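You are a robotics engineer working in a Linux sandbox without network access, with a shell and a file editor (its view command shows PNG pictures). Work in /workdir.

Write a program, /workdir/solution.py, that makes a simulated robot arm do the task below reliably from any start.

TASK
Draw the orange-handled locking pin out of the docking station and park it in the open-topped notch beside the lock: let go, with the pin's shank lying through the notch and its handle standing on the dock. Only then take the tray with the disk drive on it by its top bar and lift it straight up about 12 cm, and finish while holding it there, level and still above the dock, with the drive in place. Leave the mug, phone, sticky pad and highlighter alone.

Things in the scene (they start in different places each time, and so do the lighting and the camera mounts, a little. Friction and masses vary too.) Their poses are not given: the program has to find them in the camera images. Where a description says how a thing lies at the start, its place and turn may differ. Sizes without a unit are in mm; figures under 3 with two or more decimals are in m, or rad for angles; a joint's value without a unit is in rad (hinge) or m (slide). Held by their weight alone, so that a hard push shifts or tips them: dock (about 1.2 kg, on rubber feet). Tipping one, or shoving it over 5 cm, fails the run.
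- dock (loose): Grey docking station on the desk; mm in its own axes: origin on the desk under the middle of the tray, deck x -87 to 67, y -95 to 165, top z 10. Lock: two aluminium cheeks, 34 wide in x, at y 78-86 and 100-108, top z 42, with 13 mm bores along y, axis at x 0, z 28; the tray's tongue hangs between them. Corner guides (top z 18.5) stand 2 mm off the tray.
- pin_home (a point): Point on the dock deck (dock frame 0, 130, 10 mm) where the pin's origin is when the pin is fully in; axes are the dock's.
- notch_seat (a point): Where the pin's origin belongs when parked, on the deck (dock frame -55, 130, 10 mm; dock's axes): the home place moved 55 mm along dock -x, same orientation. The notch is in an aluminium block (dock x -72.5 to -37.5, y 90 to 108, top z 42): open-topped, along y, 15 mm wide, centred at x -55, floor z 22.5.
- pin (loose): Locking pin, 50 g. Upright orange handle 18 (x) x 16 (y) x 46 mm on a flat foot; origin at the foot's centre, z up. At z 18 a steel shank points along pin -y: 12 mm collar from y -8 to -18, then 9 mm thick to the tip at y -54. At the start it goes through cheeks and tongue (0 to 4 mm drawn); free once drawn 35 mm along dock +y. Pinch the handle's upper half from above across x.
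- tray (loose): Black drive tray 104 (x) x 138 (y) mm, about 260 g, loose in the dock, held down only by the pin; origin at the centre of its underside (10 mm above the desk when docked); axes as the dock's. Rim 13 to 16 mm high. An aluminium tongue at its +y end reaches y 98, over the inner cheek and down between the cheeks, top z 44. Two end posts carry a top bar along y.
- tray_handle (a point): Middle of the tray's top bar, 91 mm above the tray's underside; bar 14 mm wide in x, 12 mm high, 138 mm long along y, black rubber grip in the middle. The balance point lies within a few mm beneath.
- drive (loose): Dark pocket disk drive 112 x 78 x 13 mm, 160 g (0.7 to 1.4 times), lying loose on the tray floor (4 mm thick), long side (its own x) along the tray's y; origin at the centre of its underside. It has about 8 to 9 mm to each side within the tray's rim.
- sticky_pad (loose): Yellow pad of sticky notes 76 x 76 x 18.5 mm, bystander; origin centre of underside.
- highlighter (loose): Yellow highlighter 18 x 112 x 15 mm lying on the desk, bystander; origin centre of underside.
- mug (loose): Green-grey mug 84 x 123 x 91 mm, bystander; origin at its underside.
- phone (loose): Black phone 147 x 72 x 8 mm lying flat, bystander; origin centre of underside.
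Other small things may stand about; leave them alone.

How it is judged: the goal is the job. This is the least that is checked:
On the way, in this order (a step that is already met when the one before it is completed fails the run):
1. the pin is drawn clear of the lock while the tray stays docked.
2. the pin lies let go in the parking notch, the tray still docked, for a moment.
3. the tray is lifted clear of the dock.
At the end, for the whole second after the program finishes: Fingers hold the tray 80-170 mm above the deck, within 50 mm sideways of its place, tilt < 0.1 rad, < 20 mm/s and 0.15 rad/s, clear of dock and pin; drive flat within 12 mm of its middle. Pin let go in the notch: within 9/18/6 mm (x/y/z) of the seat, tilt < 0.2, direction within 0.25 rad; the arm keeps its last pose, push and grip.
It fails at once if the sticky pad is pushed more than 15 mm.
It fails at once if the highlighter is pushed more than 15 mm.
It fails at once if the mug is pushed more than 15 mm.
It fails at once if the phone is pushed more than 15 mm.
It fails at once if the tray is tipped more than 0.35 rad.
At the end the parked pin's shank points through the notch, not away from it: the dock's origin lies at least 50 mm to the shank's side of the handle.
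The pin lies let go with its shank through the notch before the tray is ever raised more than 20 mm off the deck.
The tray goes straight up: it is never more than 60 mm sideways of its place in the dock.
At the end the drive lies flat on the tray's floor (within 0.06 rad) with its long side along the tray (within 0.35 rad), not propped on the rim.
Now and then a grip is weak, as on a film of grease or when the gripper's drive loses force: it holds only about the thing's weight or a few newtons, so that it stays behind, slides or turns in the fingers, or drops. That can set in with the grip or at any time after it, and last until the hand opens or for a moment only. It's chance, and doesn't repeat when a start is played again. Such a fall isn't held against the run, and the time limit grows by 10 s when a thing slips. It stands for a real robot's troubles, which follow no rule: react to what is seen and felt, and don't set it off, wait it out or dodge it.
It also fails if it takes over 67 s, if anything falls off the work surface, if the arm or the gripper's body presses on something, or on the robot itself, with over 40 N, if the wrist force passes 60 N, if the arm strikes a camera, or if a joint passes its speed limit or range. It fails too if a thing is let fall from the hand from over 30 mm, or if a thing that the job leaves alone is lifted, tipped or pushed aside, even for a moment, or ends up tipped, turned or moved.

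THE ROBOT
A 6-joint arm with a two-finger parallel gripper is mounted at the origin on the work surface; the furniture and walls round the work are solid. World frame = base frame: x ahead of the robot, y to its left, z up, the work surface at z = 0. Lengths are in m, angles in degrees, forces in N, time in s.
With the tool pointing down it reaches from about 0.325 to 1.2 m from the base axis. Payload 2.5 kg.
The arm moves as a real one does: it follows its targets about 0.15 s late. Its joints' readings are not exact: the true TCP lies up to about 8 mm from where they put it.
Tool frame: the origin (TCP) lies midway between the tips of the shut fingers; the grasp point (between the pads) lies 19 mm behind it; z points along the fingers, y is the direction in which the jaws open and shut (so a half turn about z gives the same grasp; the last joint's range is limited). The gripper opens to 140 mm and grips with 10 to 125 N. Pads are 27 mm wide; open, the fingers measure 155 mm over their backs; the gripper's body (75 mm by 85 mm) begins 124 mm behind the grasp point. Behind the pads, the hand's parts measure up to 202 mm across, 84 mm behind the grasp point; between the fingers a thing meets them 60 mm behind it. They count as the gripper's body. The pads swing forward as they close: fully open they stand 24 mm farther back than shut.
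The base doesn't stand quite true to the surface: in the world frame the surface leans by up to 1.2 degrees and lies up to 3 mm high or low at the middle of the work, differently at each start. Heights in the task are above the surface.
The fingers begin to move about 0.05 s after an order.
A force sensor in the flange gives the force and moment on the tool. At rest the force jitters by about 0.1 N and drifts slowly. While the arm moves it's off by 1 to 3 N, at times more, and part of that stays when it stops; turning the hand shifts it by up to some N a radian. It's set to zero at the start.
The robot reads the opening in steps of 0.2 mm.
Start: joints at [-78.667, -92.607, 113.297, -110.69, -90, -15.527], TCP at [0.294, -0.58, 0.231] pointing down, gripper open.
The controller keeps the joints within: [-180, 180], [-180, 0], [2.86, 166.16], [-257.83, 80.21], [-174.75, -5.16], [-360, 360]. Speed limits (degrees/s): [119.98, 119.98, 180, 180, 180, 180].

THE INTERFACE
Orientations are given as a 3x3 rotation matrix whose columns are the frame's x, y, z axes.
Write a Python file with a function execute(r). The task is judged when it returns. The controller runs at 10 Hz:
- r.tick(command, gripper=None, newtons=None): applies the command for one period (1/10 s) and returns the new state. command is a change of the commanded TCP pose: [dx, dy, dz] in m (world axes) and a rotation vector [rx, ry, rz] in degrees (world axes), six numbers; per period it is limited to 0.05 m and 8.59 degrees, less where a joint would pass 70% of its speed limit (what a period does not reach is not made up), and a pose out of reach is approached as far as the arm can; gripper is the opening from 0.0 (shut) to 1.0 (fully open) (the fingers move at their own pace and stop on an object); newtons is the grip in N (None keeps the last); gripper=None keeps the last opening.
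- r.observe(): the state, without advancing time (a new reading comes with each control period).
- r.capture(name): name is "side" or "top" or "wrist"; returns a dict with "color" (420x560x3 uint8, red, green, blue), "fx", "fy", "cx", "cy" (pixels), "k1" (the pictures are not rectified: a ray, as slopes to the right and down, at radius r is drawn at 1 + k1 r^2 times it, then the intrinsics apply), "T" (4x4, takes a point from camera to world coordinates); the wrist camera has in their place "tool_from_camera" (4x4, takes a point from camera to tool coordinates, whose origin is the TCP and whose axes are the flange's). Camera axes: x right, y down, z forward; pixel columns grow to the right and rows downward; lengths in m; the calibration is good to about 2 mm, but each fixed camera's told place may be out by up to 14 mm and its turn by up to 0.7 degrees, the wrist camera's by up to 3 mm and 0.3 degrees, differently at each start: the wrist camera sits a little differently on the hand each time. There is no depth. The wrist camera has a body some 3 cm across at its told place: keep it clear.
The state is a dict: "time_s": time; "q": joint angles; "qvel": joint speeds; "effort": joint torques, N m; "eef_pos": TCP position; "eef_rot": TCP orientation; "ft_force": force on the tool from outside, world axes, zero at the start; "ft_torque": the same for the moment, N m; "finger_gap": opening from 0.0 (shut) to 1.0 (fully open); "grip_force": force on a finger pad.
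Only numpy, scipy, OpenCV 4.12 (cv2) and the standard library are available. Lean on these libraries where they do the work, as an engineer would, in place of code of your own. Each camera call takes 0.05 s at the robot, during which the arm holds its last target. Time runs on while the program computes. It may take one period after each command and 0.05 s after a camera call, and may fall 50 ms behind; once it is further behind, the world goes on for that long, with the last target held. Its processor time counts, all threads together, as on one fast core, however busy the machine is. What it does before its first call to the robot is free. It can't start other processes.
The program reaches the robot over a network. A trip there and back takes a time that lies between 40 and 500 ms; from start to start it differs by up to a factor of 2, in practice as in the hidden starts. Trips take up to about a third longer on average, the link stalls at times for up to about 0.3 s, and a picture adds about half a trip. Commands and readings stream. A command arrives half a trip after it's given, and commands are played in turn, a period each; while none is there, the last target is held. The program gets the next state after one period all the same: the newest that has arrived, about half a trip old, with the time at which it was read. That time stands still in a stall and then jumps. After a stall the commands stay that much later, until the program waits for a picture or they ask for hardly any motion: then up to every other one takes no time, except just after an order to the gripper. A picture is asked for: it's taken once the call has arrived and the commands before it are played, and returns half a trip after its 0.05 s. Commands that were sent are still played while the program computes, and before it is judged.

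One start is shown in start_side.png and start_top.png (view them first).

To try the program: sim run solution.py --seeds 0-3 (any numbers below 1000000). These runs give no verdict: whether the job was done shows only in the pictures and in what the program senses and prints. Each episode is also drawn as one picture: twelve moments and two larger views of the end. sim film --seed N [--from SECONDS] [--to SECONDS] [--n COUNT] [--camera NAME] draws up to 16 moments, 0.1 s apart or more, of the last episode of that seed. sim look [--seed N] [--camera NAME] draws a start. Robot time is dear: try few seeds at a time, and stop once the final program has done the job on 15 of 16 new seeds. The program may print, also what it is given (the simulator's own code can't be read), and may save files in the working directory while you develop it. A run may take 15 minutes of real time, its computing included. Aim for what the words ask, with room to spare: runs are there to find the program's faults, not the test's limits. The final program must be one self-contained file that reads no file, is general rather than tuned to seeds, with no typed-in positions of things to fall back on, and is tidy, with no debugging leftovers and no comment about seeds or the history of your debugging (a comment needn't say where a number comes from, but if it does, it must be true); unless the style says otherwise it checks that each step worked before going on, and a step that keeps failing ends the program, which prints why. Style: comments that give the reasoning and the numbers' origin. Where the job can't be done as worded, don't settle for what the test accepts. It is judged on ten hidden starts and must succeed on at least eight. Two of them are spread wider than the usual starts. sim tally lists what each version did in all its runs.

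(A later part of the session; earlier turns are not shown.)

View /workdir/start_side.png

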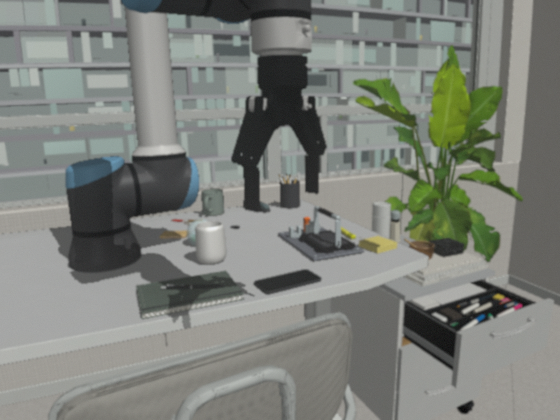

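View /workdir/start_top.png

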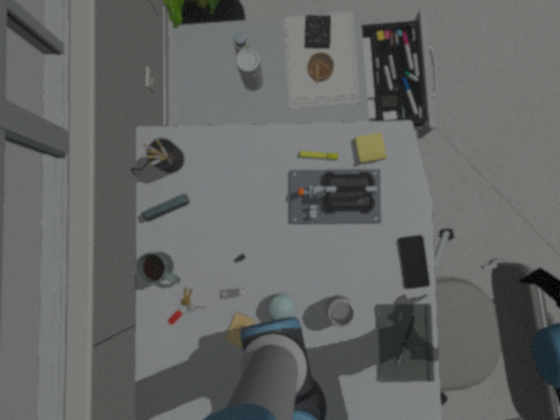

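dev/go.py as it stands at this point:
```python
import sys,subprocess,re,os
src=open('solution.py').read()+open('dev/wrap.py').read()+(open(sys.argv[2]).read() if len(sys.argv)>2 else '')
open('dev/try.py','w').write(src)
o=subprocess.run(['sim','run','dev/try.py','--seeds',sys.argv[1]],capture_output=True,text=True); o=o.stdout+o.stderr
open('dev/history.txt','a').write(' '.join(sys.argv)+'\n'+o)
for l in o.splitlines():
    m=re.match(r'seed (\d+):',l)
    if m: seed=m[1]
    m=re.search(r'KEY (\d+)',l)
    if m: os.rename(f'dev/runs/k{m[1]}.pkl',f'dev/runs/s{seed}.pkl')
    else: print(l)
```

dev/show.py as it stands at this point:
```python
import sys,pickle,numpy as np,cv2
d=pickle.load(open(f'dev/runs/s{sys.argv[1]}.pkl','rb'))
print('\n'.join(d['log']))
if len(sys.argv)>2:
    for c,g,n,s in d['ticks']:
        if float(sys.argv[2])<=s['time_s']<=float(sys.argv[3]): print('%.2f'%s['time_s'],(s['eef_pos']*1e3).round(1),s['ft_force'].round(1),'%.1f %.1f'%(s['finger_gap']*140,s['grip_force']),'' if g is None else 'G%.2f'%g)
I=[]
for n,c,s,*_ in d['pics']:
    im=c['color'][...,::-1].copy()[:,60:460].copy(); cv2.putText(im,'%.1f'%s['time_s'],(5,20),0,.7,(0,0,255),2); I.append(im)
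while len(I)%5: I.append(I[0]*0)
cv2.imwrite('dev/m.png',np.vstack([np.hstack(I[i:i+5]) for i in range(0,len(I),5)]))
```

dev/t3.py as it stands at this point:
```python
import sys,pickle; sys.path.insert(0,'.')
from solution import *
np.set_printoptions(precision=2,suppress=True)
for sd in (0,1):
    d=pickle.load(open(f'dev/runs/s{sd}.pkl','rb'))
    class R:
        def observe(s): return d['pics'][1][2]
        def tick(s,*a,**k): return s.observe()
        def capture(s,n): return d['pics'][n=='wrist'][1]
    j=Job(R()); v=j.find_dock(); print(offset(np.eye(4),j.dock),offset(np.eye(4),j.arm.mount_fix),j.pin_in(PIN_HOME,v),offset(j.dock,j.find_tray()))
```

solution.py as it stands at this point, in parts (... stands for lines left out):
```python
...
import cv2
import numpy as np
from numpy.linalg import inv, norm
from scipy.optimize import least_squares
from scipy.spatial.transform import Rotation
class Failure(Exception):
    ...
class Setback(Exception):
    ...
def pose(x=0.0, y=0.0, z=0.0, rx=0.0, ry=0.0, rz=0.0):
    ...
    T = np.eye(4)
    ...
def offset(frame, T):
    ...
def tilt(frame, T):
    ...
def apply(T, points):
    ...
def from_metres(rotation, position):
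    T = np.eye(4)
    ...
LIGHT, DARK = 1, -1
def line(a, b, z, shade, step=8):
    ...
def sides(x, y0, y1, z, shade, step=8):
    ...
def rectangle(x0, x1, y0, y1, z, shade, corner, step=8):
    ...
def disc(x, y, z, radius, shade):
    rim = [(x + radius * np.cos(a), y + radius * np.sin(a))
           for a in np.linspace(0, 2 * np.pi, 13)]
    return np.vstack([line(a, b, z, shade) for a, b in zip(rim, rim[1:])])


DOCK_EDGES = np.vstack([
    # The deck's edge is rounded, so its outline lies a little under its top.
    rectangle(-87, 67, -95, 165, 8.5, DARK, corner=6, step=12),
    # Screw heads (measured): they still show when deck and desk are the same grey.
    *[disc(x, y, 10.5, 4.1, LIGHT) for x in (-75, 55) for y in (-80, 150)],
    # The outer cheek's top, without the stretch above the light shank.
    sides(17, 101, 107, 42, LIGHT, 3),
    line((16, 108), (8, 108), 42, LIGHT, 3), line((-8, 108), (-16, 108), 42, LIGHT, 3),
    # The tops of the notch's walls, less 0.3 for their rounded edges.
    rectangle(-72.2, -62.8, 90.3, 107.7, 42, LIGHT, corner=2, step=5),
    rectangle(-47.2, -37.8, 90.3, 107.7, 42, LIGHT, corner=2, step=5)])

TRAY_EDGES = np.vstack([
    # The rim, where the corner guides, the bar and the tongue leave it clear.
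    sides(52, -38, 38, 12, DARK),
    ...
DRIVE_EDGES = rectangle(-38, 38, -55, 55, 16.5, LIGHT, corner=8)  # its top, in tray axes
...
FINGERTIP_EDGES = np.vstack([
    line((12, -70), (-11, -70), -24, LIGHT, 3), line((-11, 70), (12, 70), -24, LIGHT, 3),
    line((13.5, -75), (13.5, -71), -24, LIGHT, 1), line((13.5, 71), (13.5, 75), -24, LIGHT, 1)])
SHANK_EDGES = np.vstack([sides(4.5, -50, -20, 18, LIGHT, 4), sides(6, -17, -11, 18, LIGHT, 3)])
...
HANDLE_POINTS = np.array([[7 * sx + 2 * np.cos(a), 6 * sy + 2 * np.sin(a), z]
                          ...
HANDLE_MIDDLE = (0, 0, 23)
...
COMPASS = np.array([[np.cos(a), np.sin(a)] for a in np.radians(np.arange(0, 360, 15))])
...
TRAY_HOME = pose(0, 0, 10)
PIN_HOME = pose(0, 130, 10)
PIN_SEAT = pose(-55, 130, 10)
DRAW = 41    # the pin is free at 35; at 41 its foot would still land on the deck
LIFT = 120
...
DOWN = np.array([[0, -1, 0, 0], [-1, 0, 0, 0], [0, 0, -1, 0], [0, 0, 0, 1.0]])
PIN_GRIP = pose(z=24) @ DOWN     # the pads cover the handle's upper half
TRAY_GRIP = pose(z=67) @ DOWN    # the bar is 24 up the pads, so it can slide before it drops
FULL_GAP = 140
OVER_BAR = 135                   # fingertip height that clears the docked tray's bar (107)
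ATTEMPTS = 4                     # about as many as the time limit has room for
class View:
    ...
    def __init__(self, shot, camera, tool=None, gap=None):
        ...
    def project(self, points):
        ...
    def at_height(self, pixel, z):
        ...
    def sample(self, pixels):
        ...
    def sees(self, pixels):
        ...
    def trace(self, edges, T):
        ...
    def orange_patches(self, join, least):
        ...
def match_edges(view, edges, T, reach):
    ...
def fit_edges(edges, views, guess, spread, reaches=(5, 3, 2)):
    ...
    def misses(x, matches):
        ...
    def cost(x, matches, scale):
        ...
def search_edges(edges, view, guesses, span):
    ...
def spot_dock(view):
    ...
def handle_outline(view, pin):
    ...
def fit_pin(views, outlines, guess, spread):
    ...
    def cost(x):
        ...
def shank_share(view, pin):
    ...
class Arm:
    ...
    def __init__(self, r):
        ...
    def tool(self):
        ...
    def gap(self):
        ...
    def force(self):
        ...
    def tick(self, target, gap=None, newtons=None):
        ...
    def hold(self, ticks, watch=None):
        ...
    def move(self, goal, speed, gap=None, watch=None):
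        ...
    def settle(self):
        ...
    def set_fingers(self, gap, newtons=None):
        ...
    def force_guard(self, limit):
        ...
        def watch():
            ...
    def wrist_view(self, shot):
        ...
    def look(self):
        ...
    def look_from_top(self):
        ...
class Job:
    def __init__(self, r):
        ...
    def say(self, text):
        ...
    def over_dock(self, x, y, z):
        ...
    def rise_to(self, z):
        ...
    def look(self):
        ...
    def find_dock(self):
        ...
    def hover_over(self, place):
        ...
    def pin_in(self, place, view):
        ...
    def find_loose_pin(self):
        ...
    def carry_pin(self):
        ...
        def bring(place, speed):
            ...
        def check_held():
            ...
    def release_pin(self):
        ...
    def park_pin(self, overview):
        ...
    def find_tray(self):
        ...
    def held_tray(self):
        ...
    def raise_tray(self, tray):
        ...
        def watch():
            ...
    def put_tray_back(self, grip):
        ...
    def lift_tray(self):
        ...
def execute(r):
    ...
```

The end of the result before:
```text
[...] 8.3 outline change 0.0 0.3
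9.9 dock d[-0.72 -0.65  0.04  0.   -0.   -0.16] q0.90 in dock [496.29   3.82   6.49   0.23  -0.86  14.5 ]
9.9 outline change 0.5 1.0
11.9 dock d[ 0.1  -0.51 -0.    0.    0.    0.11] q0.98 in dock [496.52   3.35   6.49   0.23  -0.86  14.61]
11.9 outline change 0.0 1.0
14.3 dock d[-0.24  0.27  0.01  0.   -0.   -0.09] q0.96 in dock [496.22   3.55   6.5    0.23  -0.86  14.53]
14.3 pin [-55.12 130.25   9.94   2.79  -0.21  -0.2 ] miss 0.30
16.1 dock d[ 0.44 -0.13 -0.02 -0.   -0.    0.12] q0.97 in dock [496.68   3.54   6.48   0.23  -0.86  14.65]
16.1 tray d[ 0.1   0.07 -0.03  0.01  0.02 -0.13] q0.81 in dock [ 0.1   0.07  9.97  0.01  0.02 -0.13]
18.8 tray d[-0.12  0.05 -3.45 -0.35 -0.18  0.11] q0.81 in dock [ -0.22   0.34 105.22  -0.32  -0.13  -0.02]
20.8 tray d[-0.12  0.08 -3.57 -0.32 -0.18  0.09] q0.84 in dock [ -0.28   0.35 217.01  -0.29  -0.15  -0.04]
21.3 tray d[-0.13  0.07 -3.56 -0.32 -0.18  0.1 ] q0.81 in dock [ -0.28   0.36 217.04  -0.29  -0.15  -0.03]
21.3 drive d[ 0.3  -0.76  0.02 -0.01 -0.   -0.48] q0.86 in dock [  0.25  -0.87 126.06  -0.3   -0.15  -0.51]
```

```bash
cd /workdir; cat > dev/lib.py <<'E'
import sys,pickle; sys.path.insert(0,'.')
from solution import *
np.set_printoptions(precision=2,suppress=True,linewidth=170)
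def load(sd):
    d=pickle.load(open(f'dev/runs/s{sd}.pkl','rb')); fix=d['pics'][-1][4]; V=[]
    for n,c,s,dock,_ in d['pics']:
        if n!='wrist': continue
        tool=from_metres(s['eef_rot'],s['eef_pos']); t=c['tool_from_camera']
        v=View(c,tool@fix@from_metres(t[:3,:3],t[:3,3]),tool,max(0,s['finger_gap'])*140); v.s=s; V.append(v)
    return d,V,d['pics'][-1][3]
def draw(view,items,z=3,g=.6):
    im=cv2.resize((255*(view.shot['color'][...,::-1]/255.)**g).astype('uint8'),None,fx=z,fy=z,interpolation=cv2.INTER_CUBIC)
    for E,T,col in items:
        a=view.project(apply(T,E[:,:3]-.5*E[:,3:6])); b=view.project(apply(T,E[:,:3]+.5*E[:,3:6]))
        for p,q in zip(a,b): cv2.line(im,tuple((((p+.5)*z-.5)*16).astype(int)),tuple((((q+.5)*z-.5)*16).astype(int)),col,1,cv2.LINE_AA,4)
    return im
E
cat > dev/t4.py <<'E'
exec(open('dev/lib.py').read())
R=[]
for sd in range(8):
    d,V,D=load(sd); V=V[:8]
    M=[match_edges(v,DOCK_EDGES,fit_edges(DOCK_EDGES,[v],D,(3,3,3,1,1,1))[0],2) for v in V]; R.append((V,D,M))
def f(X):
    x=X[:10]; out=[]
    for k,(V,D,M) in enumerate(R):
        y=X[10+8*k:18+8*k]
        for v,(P,uv,n,_) in zip(V,M):
            P=P.copy(); s=abs(P[:,2]-10.5)<.8; dk=P[:,2]<9.5; al=P[:,2]>40
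            P[s&(P[:,0]<0),0]+=x[0];P[s&(P[:,0]>0),0]-=x[0];P[s&(P[:,1]<0),1]+=x[2];P[s&(P[:,1]>0),1]+=x[3];P[s,2]+=x[4]
            P[dk,2]+=x[5];P[al,2]+=x[1]
            w=v.from_world; v.from_world=pose(0,0,200)@pose(0,0,0,y[6],y[7],0)@pose(0,0,-200)@w
            out.append(((uv-v.project(apply(D@pose(*y[:6]),P)))*n).sum(1)-dk*x[6]-al*x[7]-s*x[8]); v.from_world=w
    return np.r_[np.concatenate(out),x*.2]
s=least_squares(f,np.zeros(74),loss='cauchy',f_scale=.3); print(s.x[:10],np.median(abs(s.fun)));print(s.x[10:].reshape(8,8))
ims=[]
for sd in (0,3,5):
    d,V,D=load(sd); v=V[-1]; T,q=fit_edges(TRAY_EDGES,[v],v.tool@inv(TRAY_GRIP),(3,3,5,2,2,2))
    a=draw(v,[(TRAY_EDGES,T,(0,0,255)),(DRIVE_EDGES,T,(0,255,0))],3,.45)[330:1000,450:1080]
    v=V[7]; T,q=fit_edges(TRAY_EDGES,[v],D@TRAY_HOME,(3,3,5,2,2,2))
    ims.append(np.vstack([a,draw(v,[(TRAY_EDGES,T,(0,0,255))],3,.45)[190:950,450:1080]]))
cv2.imwrite('dev/m.png',np.hstack(ims))
E
python3 dev/t4.py; python3 - <<'E'
import pickle
d=pickle.load(open('/workdir/dev/runs/s6.pkl','rb'))
for c,g,n,s in d['ticks']:
    if 17.3<=s['time_s']<=19.8: print('%.2f'%s['time_s'],(s['eef_pos']*1e3).round(1),s['ft_force'].round(1),'%.1f %.1f'%(s['finger_gap']*140,s['grip_force']))
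E
```

View /workdir/dev/m.png

```text
[-0.12 -0.12 -0.33  0.26  1.01 -0.71  0.78  0.03  0.06 -0.  ] 0.19554629236458587
[[-1.78  1.59 -2.19  0.57  0.3   0.14  0.36 -0.55]
 [-0.08  1.23 -2.08  0.46 -0.26  0.02  0.3  -0.02]
 [-0.26  1.93 -2.16  0.48 -0.1   0.03  0.45 -0.05]
 [-0.25  1.39 -2.33  0.65 -0.27  0.    0.34 -0.07]
 [-1.43  1.45 -2.66  0.73 -0.16  0.07  0.35 -0.41]
 [-0.41  2.11 -2.31  0.56 -0.1   0.03  0.51 -0.11]
 [-0.58  0.94 -2.19  0.53 -0.12  0.02  0.26 -0.14]
 [ 0.41  0.84 -2.    0.44 -0.36 -0.03  0.19  0.13]]
17.32 [ 539.  -137.1   85.1] [ 0.8 -0.7 -0. ] 50.1 0.0
17.42 [ 539.1 -137.1   85. ] [ 1.  -0.9 -0.1] 50.1 0.0
17.52 [ 539.1 -137.1   84.9] [ 0.7 -0.8  0.2] 50.1 0.0
17.62 [ 539.1 -137.1   84.9] [ 0.8 -0.8 -0. ] 46.0 0.0
17.72 [ 539.1 -137.1   84.9] [ 1.1 -1.   0.2] 21.3 0.0
17.82 [ 539.3 -137.2   85.2] [-0.1 -0.1  5.1] 11.0 79.3
17.92 [ 539.3 -137.2   85.2] [-0.1 -0.2  5.1] 11.0 79.3
18.02 [ 539.3 -137.3   85.2] [ 0.3 -0.2  4.8] 11.0 79.4
18.12 [ 539.3 -137.2   85.2] [ 1.7 -1.6  0.6] 11.4 65.2
18.22 [ 538.9 -136.9   85.5] [ 1.  -0.6 -3.5] 11.8 56.4
18.32 [ 538.8 -136.9   87.2] [ 0.6 -1.2 -3.4] 11.8 54.0
18.42 [ 538.9 -136.9   89.6] [ 0.9 -0.9 -3.1] 11.8 50.8
18.52 [ 539.  -136.9   91.5] [ 0.6 -1.  -3.1] 11.8 48.4
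18.62 [ 539.  -136.9   92.4] [ 0.7 -0.9 -3. ] 11.8 47.4
18.72 [ 539.  -137.    92.7] [ 1.5 -1.4 -3.2] 11.6 51.0
19.02 [ 539.  -136.9   92.7] [ 0.8 -1.1 -2.6] 11.4 54.8
19.12 [ 539.4 -137.2   91.8] [-1.7 -0.7  7.9] 11.4 56.8
19.23 [ 539.4 -137.3   88.9] [-1.9 -0.6  8. ] 11.4 61.0
19.32 [ 539.4 -137.4   87.4] [ 0.4 -1.5  3.9] 11.4 63.0
19.43 [ 539.  -137.    88.7] [ 1.4 -1.3 -3.3] 11.4 60.4
19.52 [ 539.4 -137.2   90.8] [ 0.9 -1.   0.4] 31.7 0.0
19.62 [ 539.5 -137.2   91.6] [ 1.3 -1.2  0.1] 49.9 0.0
19.73 [ 539.5 -137.2   91.8] [ 1.2 -1.1 -0.5] 50.1 0.0
```

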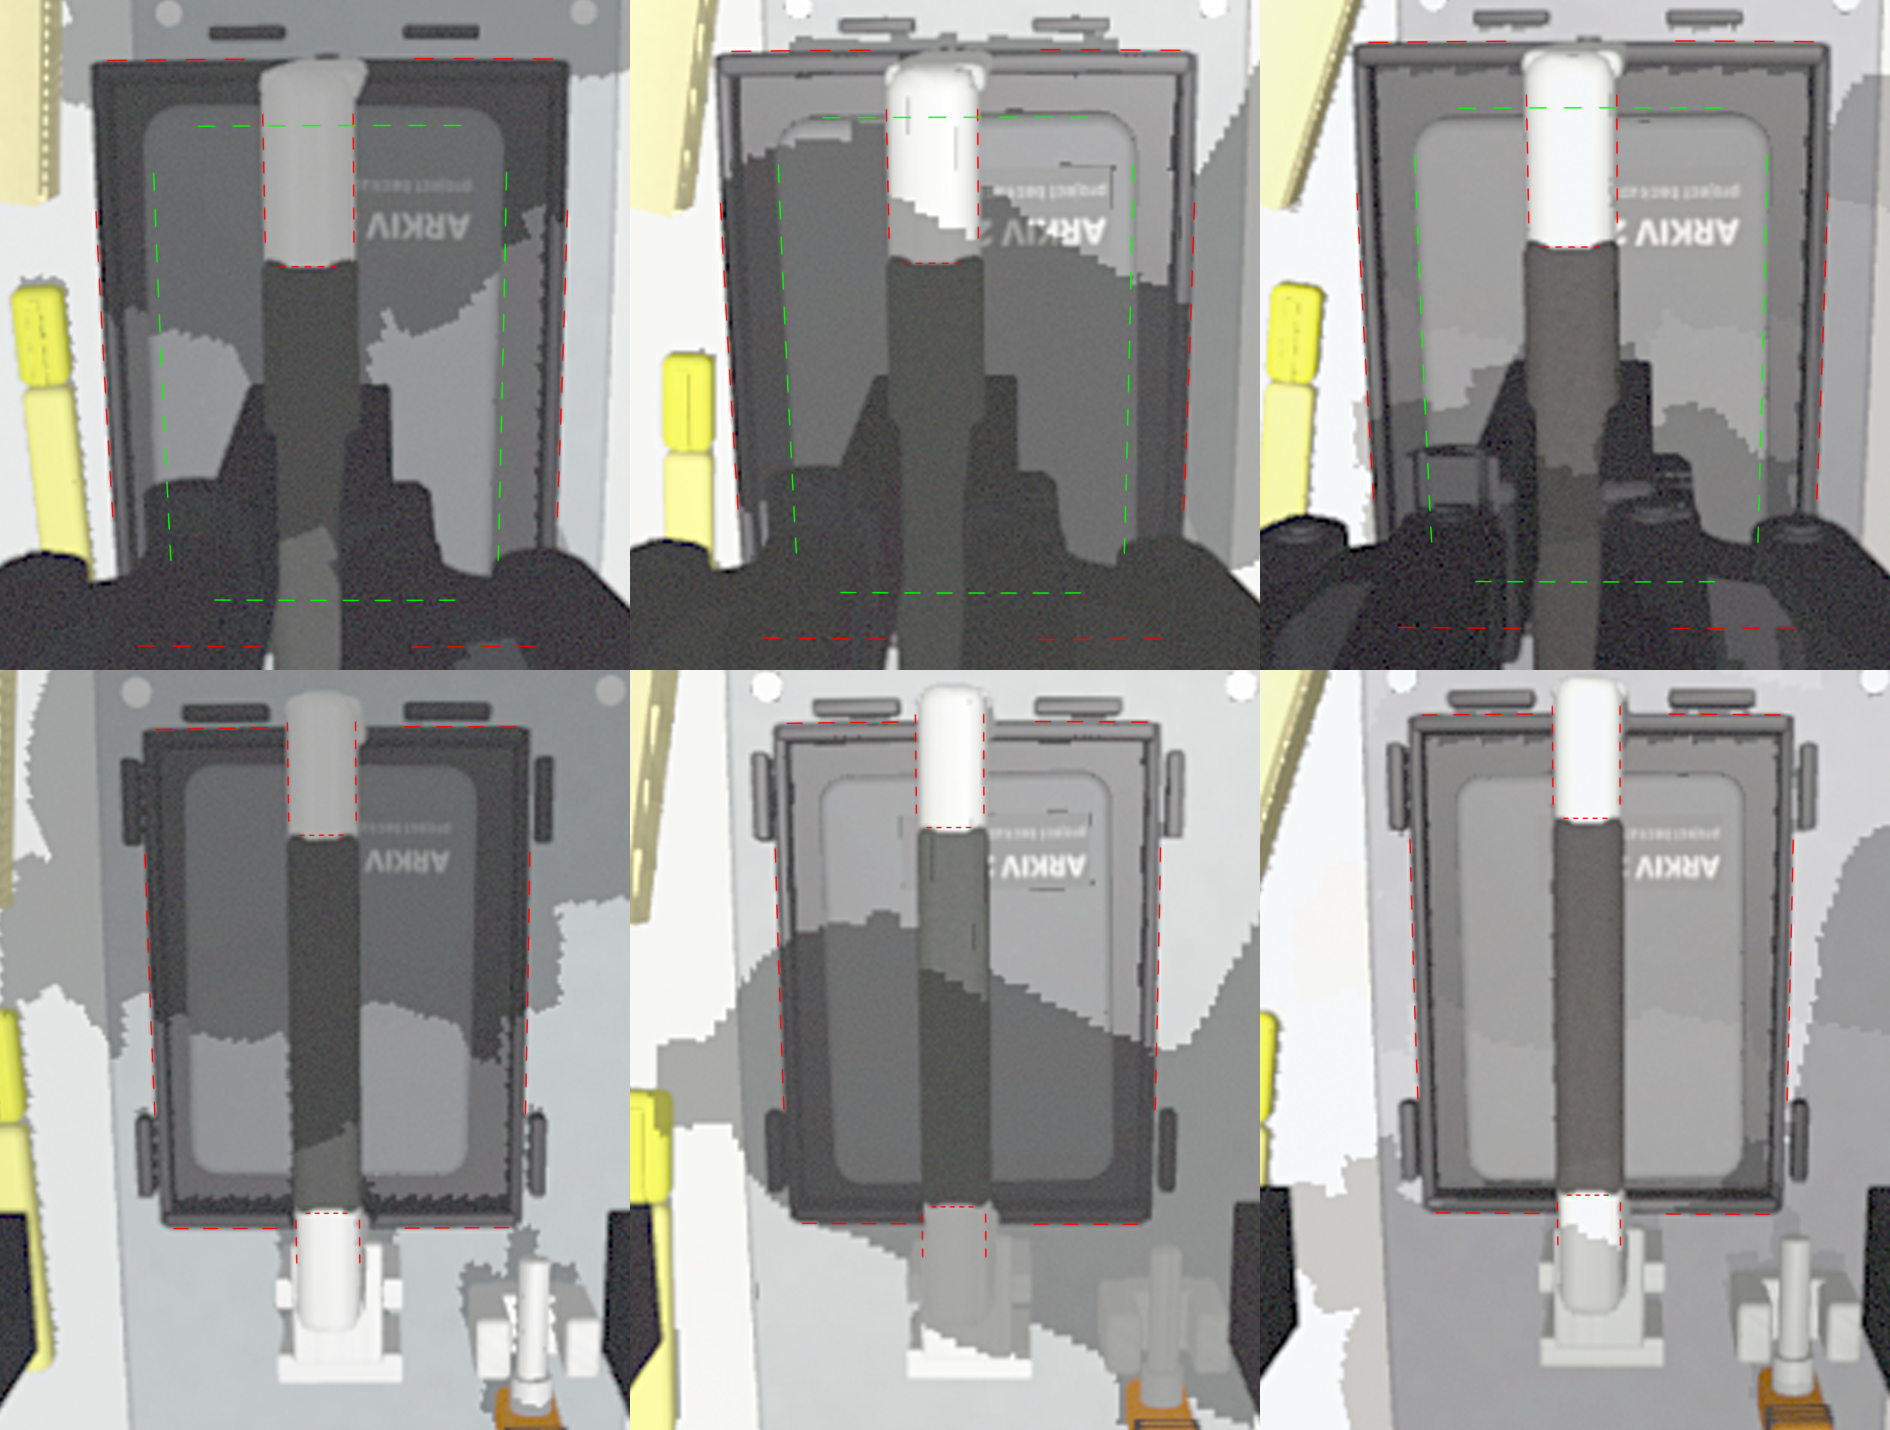

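```bash
cd /workdir; python3 - <<'E'
s=open('solution.py').read()
s=s.replace('''    # The deck's edge is rounded, so its outline lies a little under its top.
    rectangle(-87, 67, -95, 165, 8.5, DARK, corner=6, step=12),''','''    # The deck's dark, rounded edge shows 0.5 outside its size and 2 under its top (measured).
    rectangle(-87.5, 67.5, -95.5, 165.5, 8, DARK, corner=6, step=12),''')
s=s.replace("disc(x, y, 10.5, 4.1, LIGHT) for x in (-75, 55) for y in (-80, 150)","disc(x, y, 11.4, 4.1, LIGHT) for x in (-75, 55) for y in (-80.2, 150.2)")
s=s.replace("sides(52, -38, 38, 12, DARK)","sides(52, -35, 35, 11.5, DARK)")
open('solution.py','w').write(s)
E
cat > dev/f1.py <<'E'

def _fault(s,c,g,n):
    j=_J[0]
    if not hasattr(s,'rng'):
        s.rng=np.random.default_rng(int(s.pics[0][1]['color'].astype(int).sum())); s.k=0; s.q=[]
        s.pin_at=s.rng.integers(10,42); s.tray_h=s.rng.uniform(40,119); s.done=set()
    st=j.arm.state; gap=st['finger_gap']*140
    if 15<gap<19 and st['grip_force']>10 and 'p' not in s.done:
        s.k+=1
        if s.k==s.pin_at: s.done.add('p'); s.q=[(.2,0)]*4+[(0.,0)]*int(s.rng.random()<.5); print('INJ pin',st['time_s'],offset(j.dock,j.arm.tool)[:3],len(s.q))
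    if 8<gap<13 and st['grip_force']>40 and 't' not in s.done and offset(j.dock,j.arm.tool)[2]-77>s.tray_h:
        s.done.add('t'); d=s.rng.uniform(-1,1,6)*[.004,.004,0,4,0,2]/3
        s.q=[(None,d)]*3+[(None,0)]*1+[(.12,0)]*4+[(0.,-d)]*3; print('INJ tray',st['time_s'],round(s.tray_h),d*[3e3,3e3,0,3,3,3])
    if s.q:
        gg,d=s.q.pop(0); c=c+d
        if g is not None: s.q=[(None,x[1]) for x in s.q]
        elif gg is not None: g=gg
    return c,g,n
E
python3 dev/go.py 8-13 dev/f1.py; for i in 8 9 10 11 12 13; do echo == $i; python3 dev/show.py $i | grep -v 'dock d'; done
```

```text
seed 8: ran (37.02 s, 0.15 s of it while the program computed)
  peaks (forces smoothed over 0.04 s; joint_speed as a share of its limit): {'wrist_N': 6.31, 'joint_speed': 0.37}
  printed:
    INJ pin 8.275 [  0.05 168.    34.61] 5
      9.4 s: the pin slipped in the fingers
     21.4 s: the pin is parked
    INJ tray 27.375 88 [-2.94  2.84  0.    0.58  0.    0.85]
     29.0 s: the tray slipped in the fingers
     35.7 s: holding the tray 118 mm above the deck, 1.1 degrees from level
seed 9: stopped at 19.17 s: the force at the wrist passed 60 N (19.17 s)
  peaks (forces smoothed over 0.04 s; joint_speed as a share of its limit): {'wrist_N': 61.02, 'joint_speed': 0.44}
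  printed:
    INJ pin 9.9083 [-54.47 170.95  37.95] 5
     10.9 s: the pin slipped in the fingers
seed 10: ran (14.45 s)
  peaks (forces smoothed over 0.04 s; joint_speed as a share of its limit): {'wrist_N': 4.55, 'joint_speed': 0.38}
  printed:
    INJ pin 8.2833 [ -2.27 170.54  34.7 ] 4
     10.2 s: the pin slipped in the fingers
     13.1 s: stopped: the pin has fallen over, and its handle cannot be pinched from above
seed 11: stopped at 30.97 s: the force at the wrist passed 60 N (30.97 s)
  peaks (forces smoothed over 0.04 s; joint_speed as a share of its limit): {'wrist_N': 74.87, 'joint_speed': 0.39}
  printed:
    INJ pin 10.175 [-55.05 162.9   37.96] 4
     12.0 s: the pin slipped in the fingers
     23.0 s: the pin is parked
    INJ tray 29.125 118 [ 0.34 -0.42  0.    1.71  0.   -0.23]
seed 12: ran (36.7 s, 0.19 s of it while the program computed)
  peaks (forces smoothed over 0.04 s; joint_speed as a share of its limit): {'wrist_N': 10.47, 'joint_speed': 0.37}
  printed:
    INJ pin 7.6667 [  0.15 146.62  34.73] 4
      9.3 s: the pin slipped in the fingers
     21.3 s: the pin is parked
    INJ tray 26.8667 75 [ 1.29  1.19  0.   -3.86  0.   -1.87]
     28.5 s: the tray slipped in the fingers
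     35.4 s: holding the tray 117 mm above the deck, 0.6 degrees from level
seed 13: ran (37.44 s, 0.15 s of it while the program computed)
  peaks (forces smoothed over 0.04 s; joint_speed as a share of its limit): {'wrist_N': 6.1, 'joint_speed': 0.37}
  printed:
    INJ pin 8.125 [  0.2  151.81  34.8 ] 5
      9.7 s: the pin slipped in the fingers
     21.4 s: the pin is parked
    INJ tray 27.9 99 [ 3.71  2.79 -0.    2.06  0.    1.51]
     29.5 s: the tray slipped in the fingers
     36.1 s: holding the tray 117 mm above the deck, 1.4 degrees from level
seed 8 drawn, picture: /workdir/pics/film_20_8.png
seed 9 drawn, picture: /workdir/pics/film_20_9.png
seed 10 drawn, picture: /workdir/pics/film_20_10.png
seed 11 drawn, picture: /workdir/pics/film_20_11.png
seed 12 drawn, picture: /workdir/pics/film_20_12.png
seed 13 drawn, picture: /workdir/pics/film_20_13.png
6 run
== 8
3.4 fing d[-1.09  0.31 -2.22 -0.   -0.    0.3 ] q1.00 in dock [  -0.35   46.09  197.17  126.94 -127.61   -0.01]
5.1 pin [  0.05 136.27  10.15   3.32  -0.11   0.01] miss 0.32
7.0 outline change 28.9 32.1
12.1 pin [  0.36 166.23  11.89  15.46  -0.12  -0.26] miss 0.70
12.1 pin [  0.36 166.23  11.89  15.46  -0.12  -0.26] miss 0.70
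12.1 pin [  0.38 165.38  12.49  10.84 -11.03  88.09] miss 0.77
12.1 pin [  0.36 166.23  11.89  -0.19 -24.17 178.11] miss 0.70
12.1 pin [  0.38 165.38  12.49  11.11  10.91 -90.93] miss 0.77
14.5 outline change 107.6 118.1
15.9 outline change 0.7 1.0
17.4 outline change 0.0 0.2
19.2 outline change 0.0 0.2
21.4 pin [-55.32 132.11  10.     3.46  -0.13  -0.01] miss 0.26
23.2 tray d[ 0.05 -0.19  0.01  0.03  0.02 -0.2 ] q0.85 in dock [ 0.05 -0.19 10.01  0.03  0.02 -0.2 ]
26.0 tray d[ 0.1  -0.21 -1.35 -0.1  -0.02  0.05] q0.95 in dock [ -0.18  -0.4  107.3   -0.06   0.04  -0.14]
29.0 tray d[-0.59  1.19  0.22 -1.94 -0.04  1.39] q0.37 in dock [ -0.55   1.03 221.23  -1.94  -0.04   1.2 ]
30.5 tray d[ 2.99 -0.33 -0.01 -0.01  0.02  2.  ] q0.45 in dock [ 2.99 -0.33  9.99 -0.01  0.02  2.  ]
30.5 tray d[ 1.27  0.18  1.03  1.15 -1.1  -0.19] q0.81 in dock [ 3.41 -3.98 14.94 -4.81 -1.07  3.86]
33.3 tray d[-0.14  0.91 -1.6   0.99 -0.17  0.33] q0.94 in dock [  0.88   4.44 111.5   -3.8   -1.14   4.22]
35.2 tray d[-0.02  0.93 -1.48  1.11 -0.1   0.19] q0.94 in dock [  3.    -3.01 219.06   1.12  -0.01   4.06]
35.7 tray d[-0.02  0.92 -1.51  1.11 -0.1   0.2 ] q0.94 in dock [  2.97  -2.98 219.02   1.12  -0.01   4.07]
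35.7 drive d[ 5.33 -4.35  0.02 -0.01 -0.01  3.38] q0.52 in dock [  8.54  -5.16 127.98   1.12  -0.05   7.45]
== 9
3.2 fing d[ 0.03  2.48 -2.19 -0.   -0.    0.09] q1.00 in dock [  -2.53   44.93  197.19  127.18 -127.38    0.  ]
4.8 pin [ -0.08 134.74  10.09   4.24  -0.09  -0.03] miss 0.56
6.8 outline change 32.1 34.9
8.6 outline change 0.7 1.7
13.8 pin [-53.91 189.66  -8.61 -43.24  -1.04   0.69] miss 1.39
13.8 pin [-53.91 189.68  -8.68 -43.25  -1.04   0.71] miss 1.39
13.8 pin [-53.84 184.03   1.43 -58.73  52.58  73.69] miss 0.86
13.8 pin [ -53.91  189.68   -8.68    1.58  -66.08 -166.68] miss 1.39
13.8 pin [-53.84 184.03   1.43 -53.38 -59.63 -79.73] miss 0.86
== 10
2.9 fing d[-1.91 -0.96 -0.2   0.   -0.   -0.03] q1.00 in dock [   0.95   46.87  195.25  127.3  -127.25    0.  ]
4.4 pin [ -0.1  136.02  10.14   2.89  -0.17   0.22] miss 0.31
6.3 outline change 28.5 31.6
8.0 outline change 0.5 0.7
13.1 pin [-48.78 185.73  -2.66 -63.58  -1.88  -2.72] miss 0.90
13.1 pin [-48.77 185.78  -2.76 -63.33  -1.83  -2.61] miss 0.90
13.1 pin [-49.1  185.43  -1.37 -50.42  47.97  76.87] miss 0.55
13.1 pin [-48.77 185.78  -2.76  -2.69  93.2  151.07] miss 0.90
13.1 pin [-49.1  185.43  -1.37 -48.66 -51.15 -82.63] miss 0.55
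== 11
2.8 fing d[-2.59  2.41 -0.43 -0.    0.    0.18] q1.00 in dock [  -2.5    47.57  195.38  127.08 -127.48   -0.01]
4.4 pin [ -0.07 134.78  10.09   3.17  -0.07  -0.02] miss 0.39
6.3 outline change 31.1 33.5
8.1 outline change 0.3 0.7
9.6 outline change 0.9 1.0
14.7 pin [-54.86 157.51   9.11   4.56  -0.08  -1.46] miss 0.65
14.7 pin [-54.86 157.51   9.11   4.56  -0.08  -1.46] miss 0.65
14.7 pin [-54.72 157.78  10.31   4.47  -5.09  88.46] miss 0.50
14.7 pin [-54.86 157.51   9.11  -0.13  -7.1  178.4 ] miss 0.65
14.7 pin [-54.72 157.78  10.31   5.12   4.5  -91.36] miss 0.50
17.1 outline change 87.0 95.7
18.4 outline change 0.3 0.7
19.1 outline change 0.1 0.7
20.8 outline change 0.2 1.0
23.0 pin [-55.27 129.37   9.9    3.03  -0.07  -0.11] miss 0.35
24.6 tray d[ 0.11 -0.19  0.01  0.03  0.02 -0.18] q0.84 in dock [ 0.11 -0.19 10.01  0.03  0.02 -0.18]
27.4 tray d[-0.22 -0.21 -1.58 -0.06 -0.3   0.11] q0.78 in dock [ -0.51  -0.4  107.02  -0.02  -0.24  -0.06]
29.9 tray d[-1.43 -0.78 -0.63 -1.1  -0.07 -0.5 ] q0.23 in dock [ -0.66  -1.87 220.25   0.48   0.6   -0.91]
== 12
3.4 fing d[ 0.58  0.72 -3.66 -0.   -0.    0.14] q1.00 in dock [  -0.73   44.39  198.69  127.12 -127.44    0.  ]
5.0 pin [ -0.39 135.52  10.12   3.39  -0.11   0.22] miss 0.33
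6.9 outline change 29.7 33.3
12.1 pin [  0.52 155.26   9.9    3.64  -0.39   1.38] miss 0.72
12.1 pin [  0.55 155.27   9.91   3.65  -0.43   1.43] miss 0.72
12.1 pin [  0.4  155.58  11.16   3.54  -4.14  91.6 ] miss 0.66
12.1 pin [   0.55  155.27    9.91    0.67    5.68 -178.48] miss 0.72
12.1 pin [  0.4  155.58  11.16   4.11   3.52 -88.28] miss 0.66
14.6 outline change 112.4 128.0
15.8 outline change 0.3 1.0
17.3 outline change 2.1 2.2
19.0 outline change 0.5 0.7
21.3 pin [-54.48 132.96  10.04   3.57  -0.12  -0.01] miss 0.25
23.0 tray d[-0.03 -0.57 -0.01  0.05  0.02  0.03] q0.84 in dock [-0.03 -0.57  9.99  0.05  0.02  0.03]
25.8 tray d[-0.11 -0.08 -1.97 -0.04 -0.19  0.06] q0.91 in dock [ -0.5   -0.73 106.69   0.02  -0.13   0.09]
28.5 tray d[-1.46  1.26  2.    1.09  0.44 -0.03] q0.24 in dock [ -1.52   0.68 222.98   1.08   0.44   0.  ]
29.9 tray d[-0.99 -0.16  0.01  0.03  0.    2.08] q0.42 in dock [-0.99 -0.16 10.01  0.03  0.    2.08]
29.9 tray d[-2.42  1.16  9.98  1.39  1.78  0.85] q0.89 in dock [-3.05 -4.35 24.16  7.37  6.78  4.89]
33.0 tray d[-0.17  0.23 -2.32 -0.86 -0.1   0.09] q0.89 in dock [  7.4  -15.03 119.29   6.52   6.68   5.02]
34.9 tray d[-0.09  0.29 -2.26 -0.64 -0.01 -0.01] q0.92 in dock [ -3.48  -4.11 218.37  -0.63   0.     4.87]
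35.4 tray d[-0.08  0.29 -2.27 -0.63 -0.   -0.02] q0.92 in dock [ -3.51  -4.08 218.33  -0.62   0.02   4.87]
35.4 drive d[ 7.46 -8.63  0.   -0.   -0.   -0.13] q0.52 in dock [  4.67 -13.04 127.43  -0.62   0.02   4.74]
== 13
3.6 fing d[-0.21  2.9  -2.8  -0.   -0.    0.13] q1.00 in dock [  -2.88   45.18  197.87 -127.14  127.42   -0.01]
5.1 pin [ -0.19 136.13  10.15   3.09  -0.09   0.23] miss 0.25
7.2 outline change 29.4 31.8
8.9 outline change 21.7 25.0
12.6 pin [  0.93 159.95   9.53   2.57  -0.7    0.94] miss 0.63
12.6 pin [  0.93 159.95   9.52   2.58  -0.7    0.98] miss 0.63
12.6 pin [  0.9  160.43  10.44   2.69  -3.65  89.59] miss 0.56
12.6 pin [   0.93  159.95    9.52    1.1     4.02 -178.98] miss 0.63
12.6 pin [  0.9  160.43  10.44   3.66   2.69 -90.32] miss 0.56
15.0 outline change 108.2 121.6
16.0 outline change 0.0 0.3
17.5 outline change 0.5 1.0
19.2 outline change 0.3 0.7
21.4 pin [-55.34 131.13   9.97   3.3   -0.04  -0.74] miss 0.33
23.4 tray d[-0.02 -0.22  0.01  0.01 -0.   -0.21] q0.89 in dock [-0.02 -0.22 10.01  0.01 -0.   -0.21]
26.5 tray d[ 0.12  0.57 -2.01 -0.33 -0.03  0.06] q0.91 in dock [ -0.28   0.27 106.61  -0.32   0.02  -0.15]
29.5 tray d[-0.64  3.08 -0.62 -0.6   0.03  0.3 ] q0.36 in dock [ -0.65   2.87 220.39  -0.6    0.03   0.1 ]
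30.9 tray d[-1.24  0.65 -0.01 -0.01  0.   -2.07] q0.19 in dock [-1.24  0.65  9.99 -0.01  0.   -2.07]
30.9 tray d[-2.08  2.96  1.57  3.27  1.13  0.47] q0.81 in dock [-6.71 -0.26 15.16 -2.66  0.92 -7.59]
33.6 tray d[ 0.09  1.69 -2.66 -1.32 -0.13  0.04] q0.92 in dock [ -5.08   5.36 110.95  -3.99   0.92  -7.54]
35.6 tray d[ 0.28  1.63 -2.44 -1.41  0.03 -0.11] q0.92 in dock [ -6.57   1.29 218.08  -1.42   0.18  -7.69]
36.1 tray d[ 0.26  1.63 -2.43 -1.42  0.02 -0.1 ] q0.92 in dock [ -6.6    1.28 218.1   -1.42   0.17  -7.69]
36.1 drive d[ 7.41 -8.38  0.    0.   -0.   -0.01] q0.48 in dock [ -0.79 -10.24 127.33  -1.42   0.16  -7.7 ]
```

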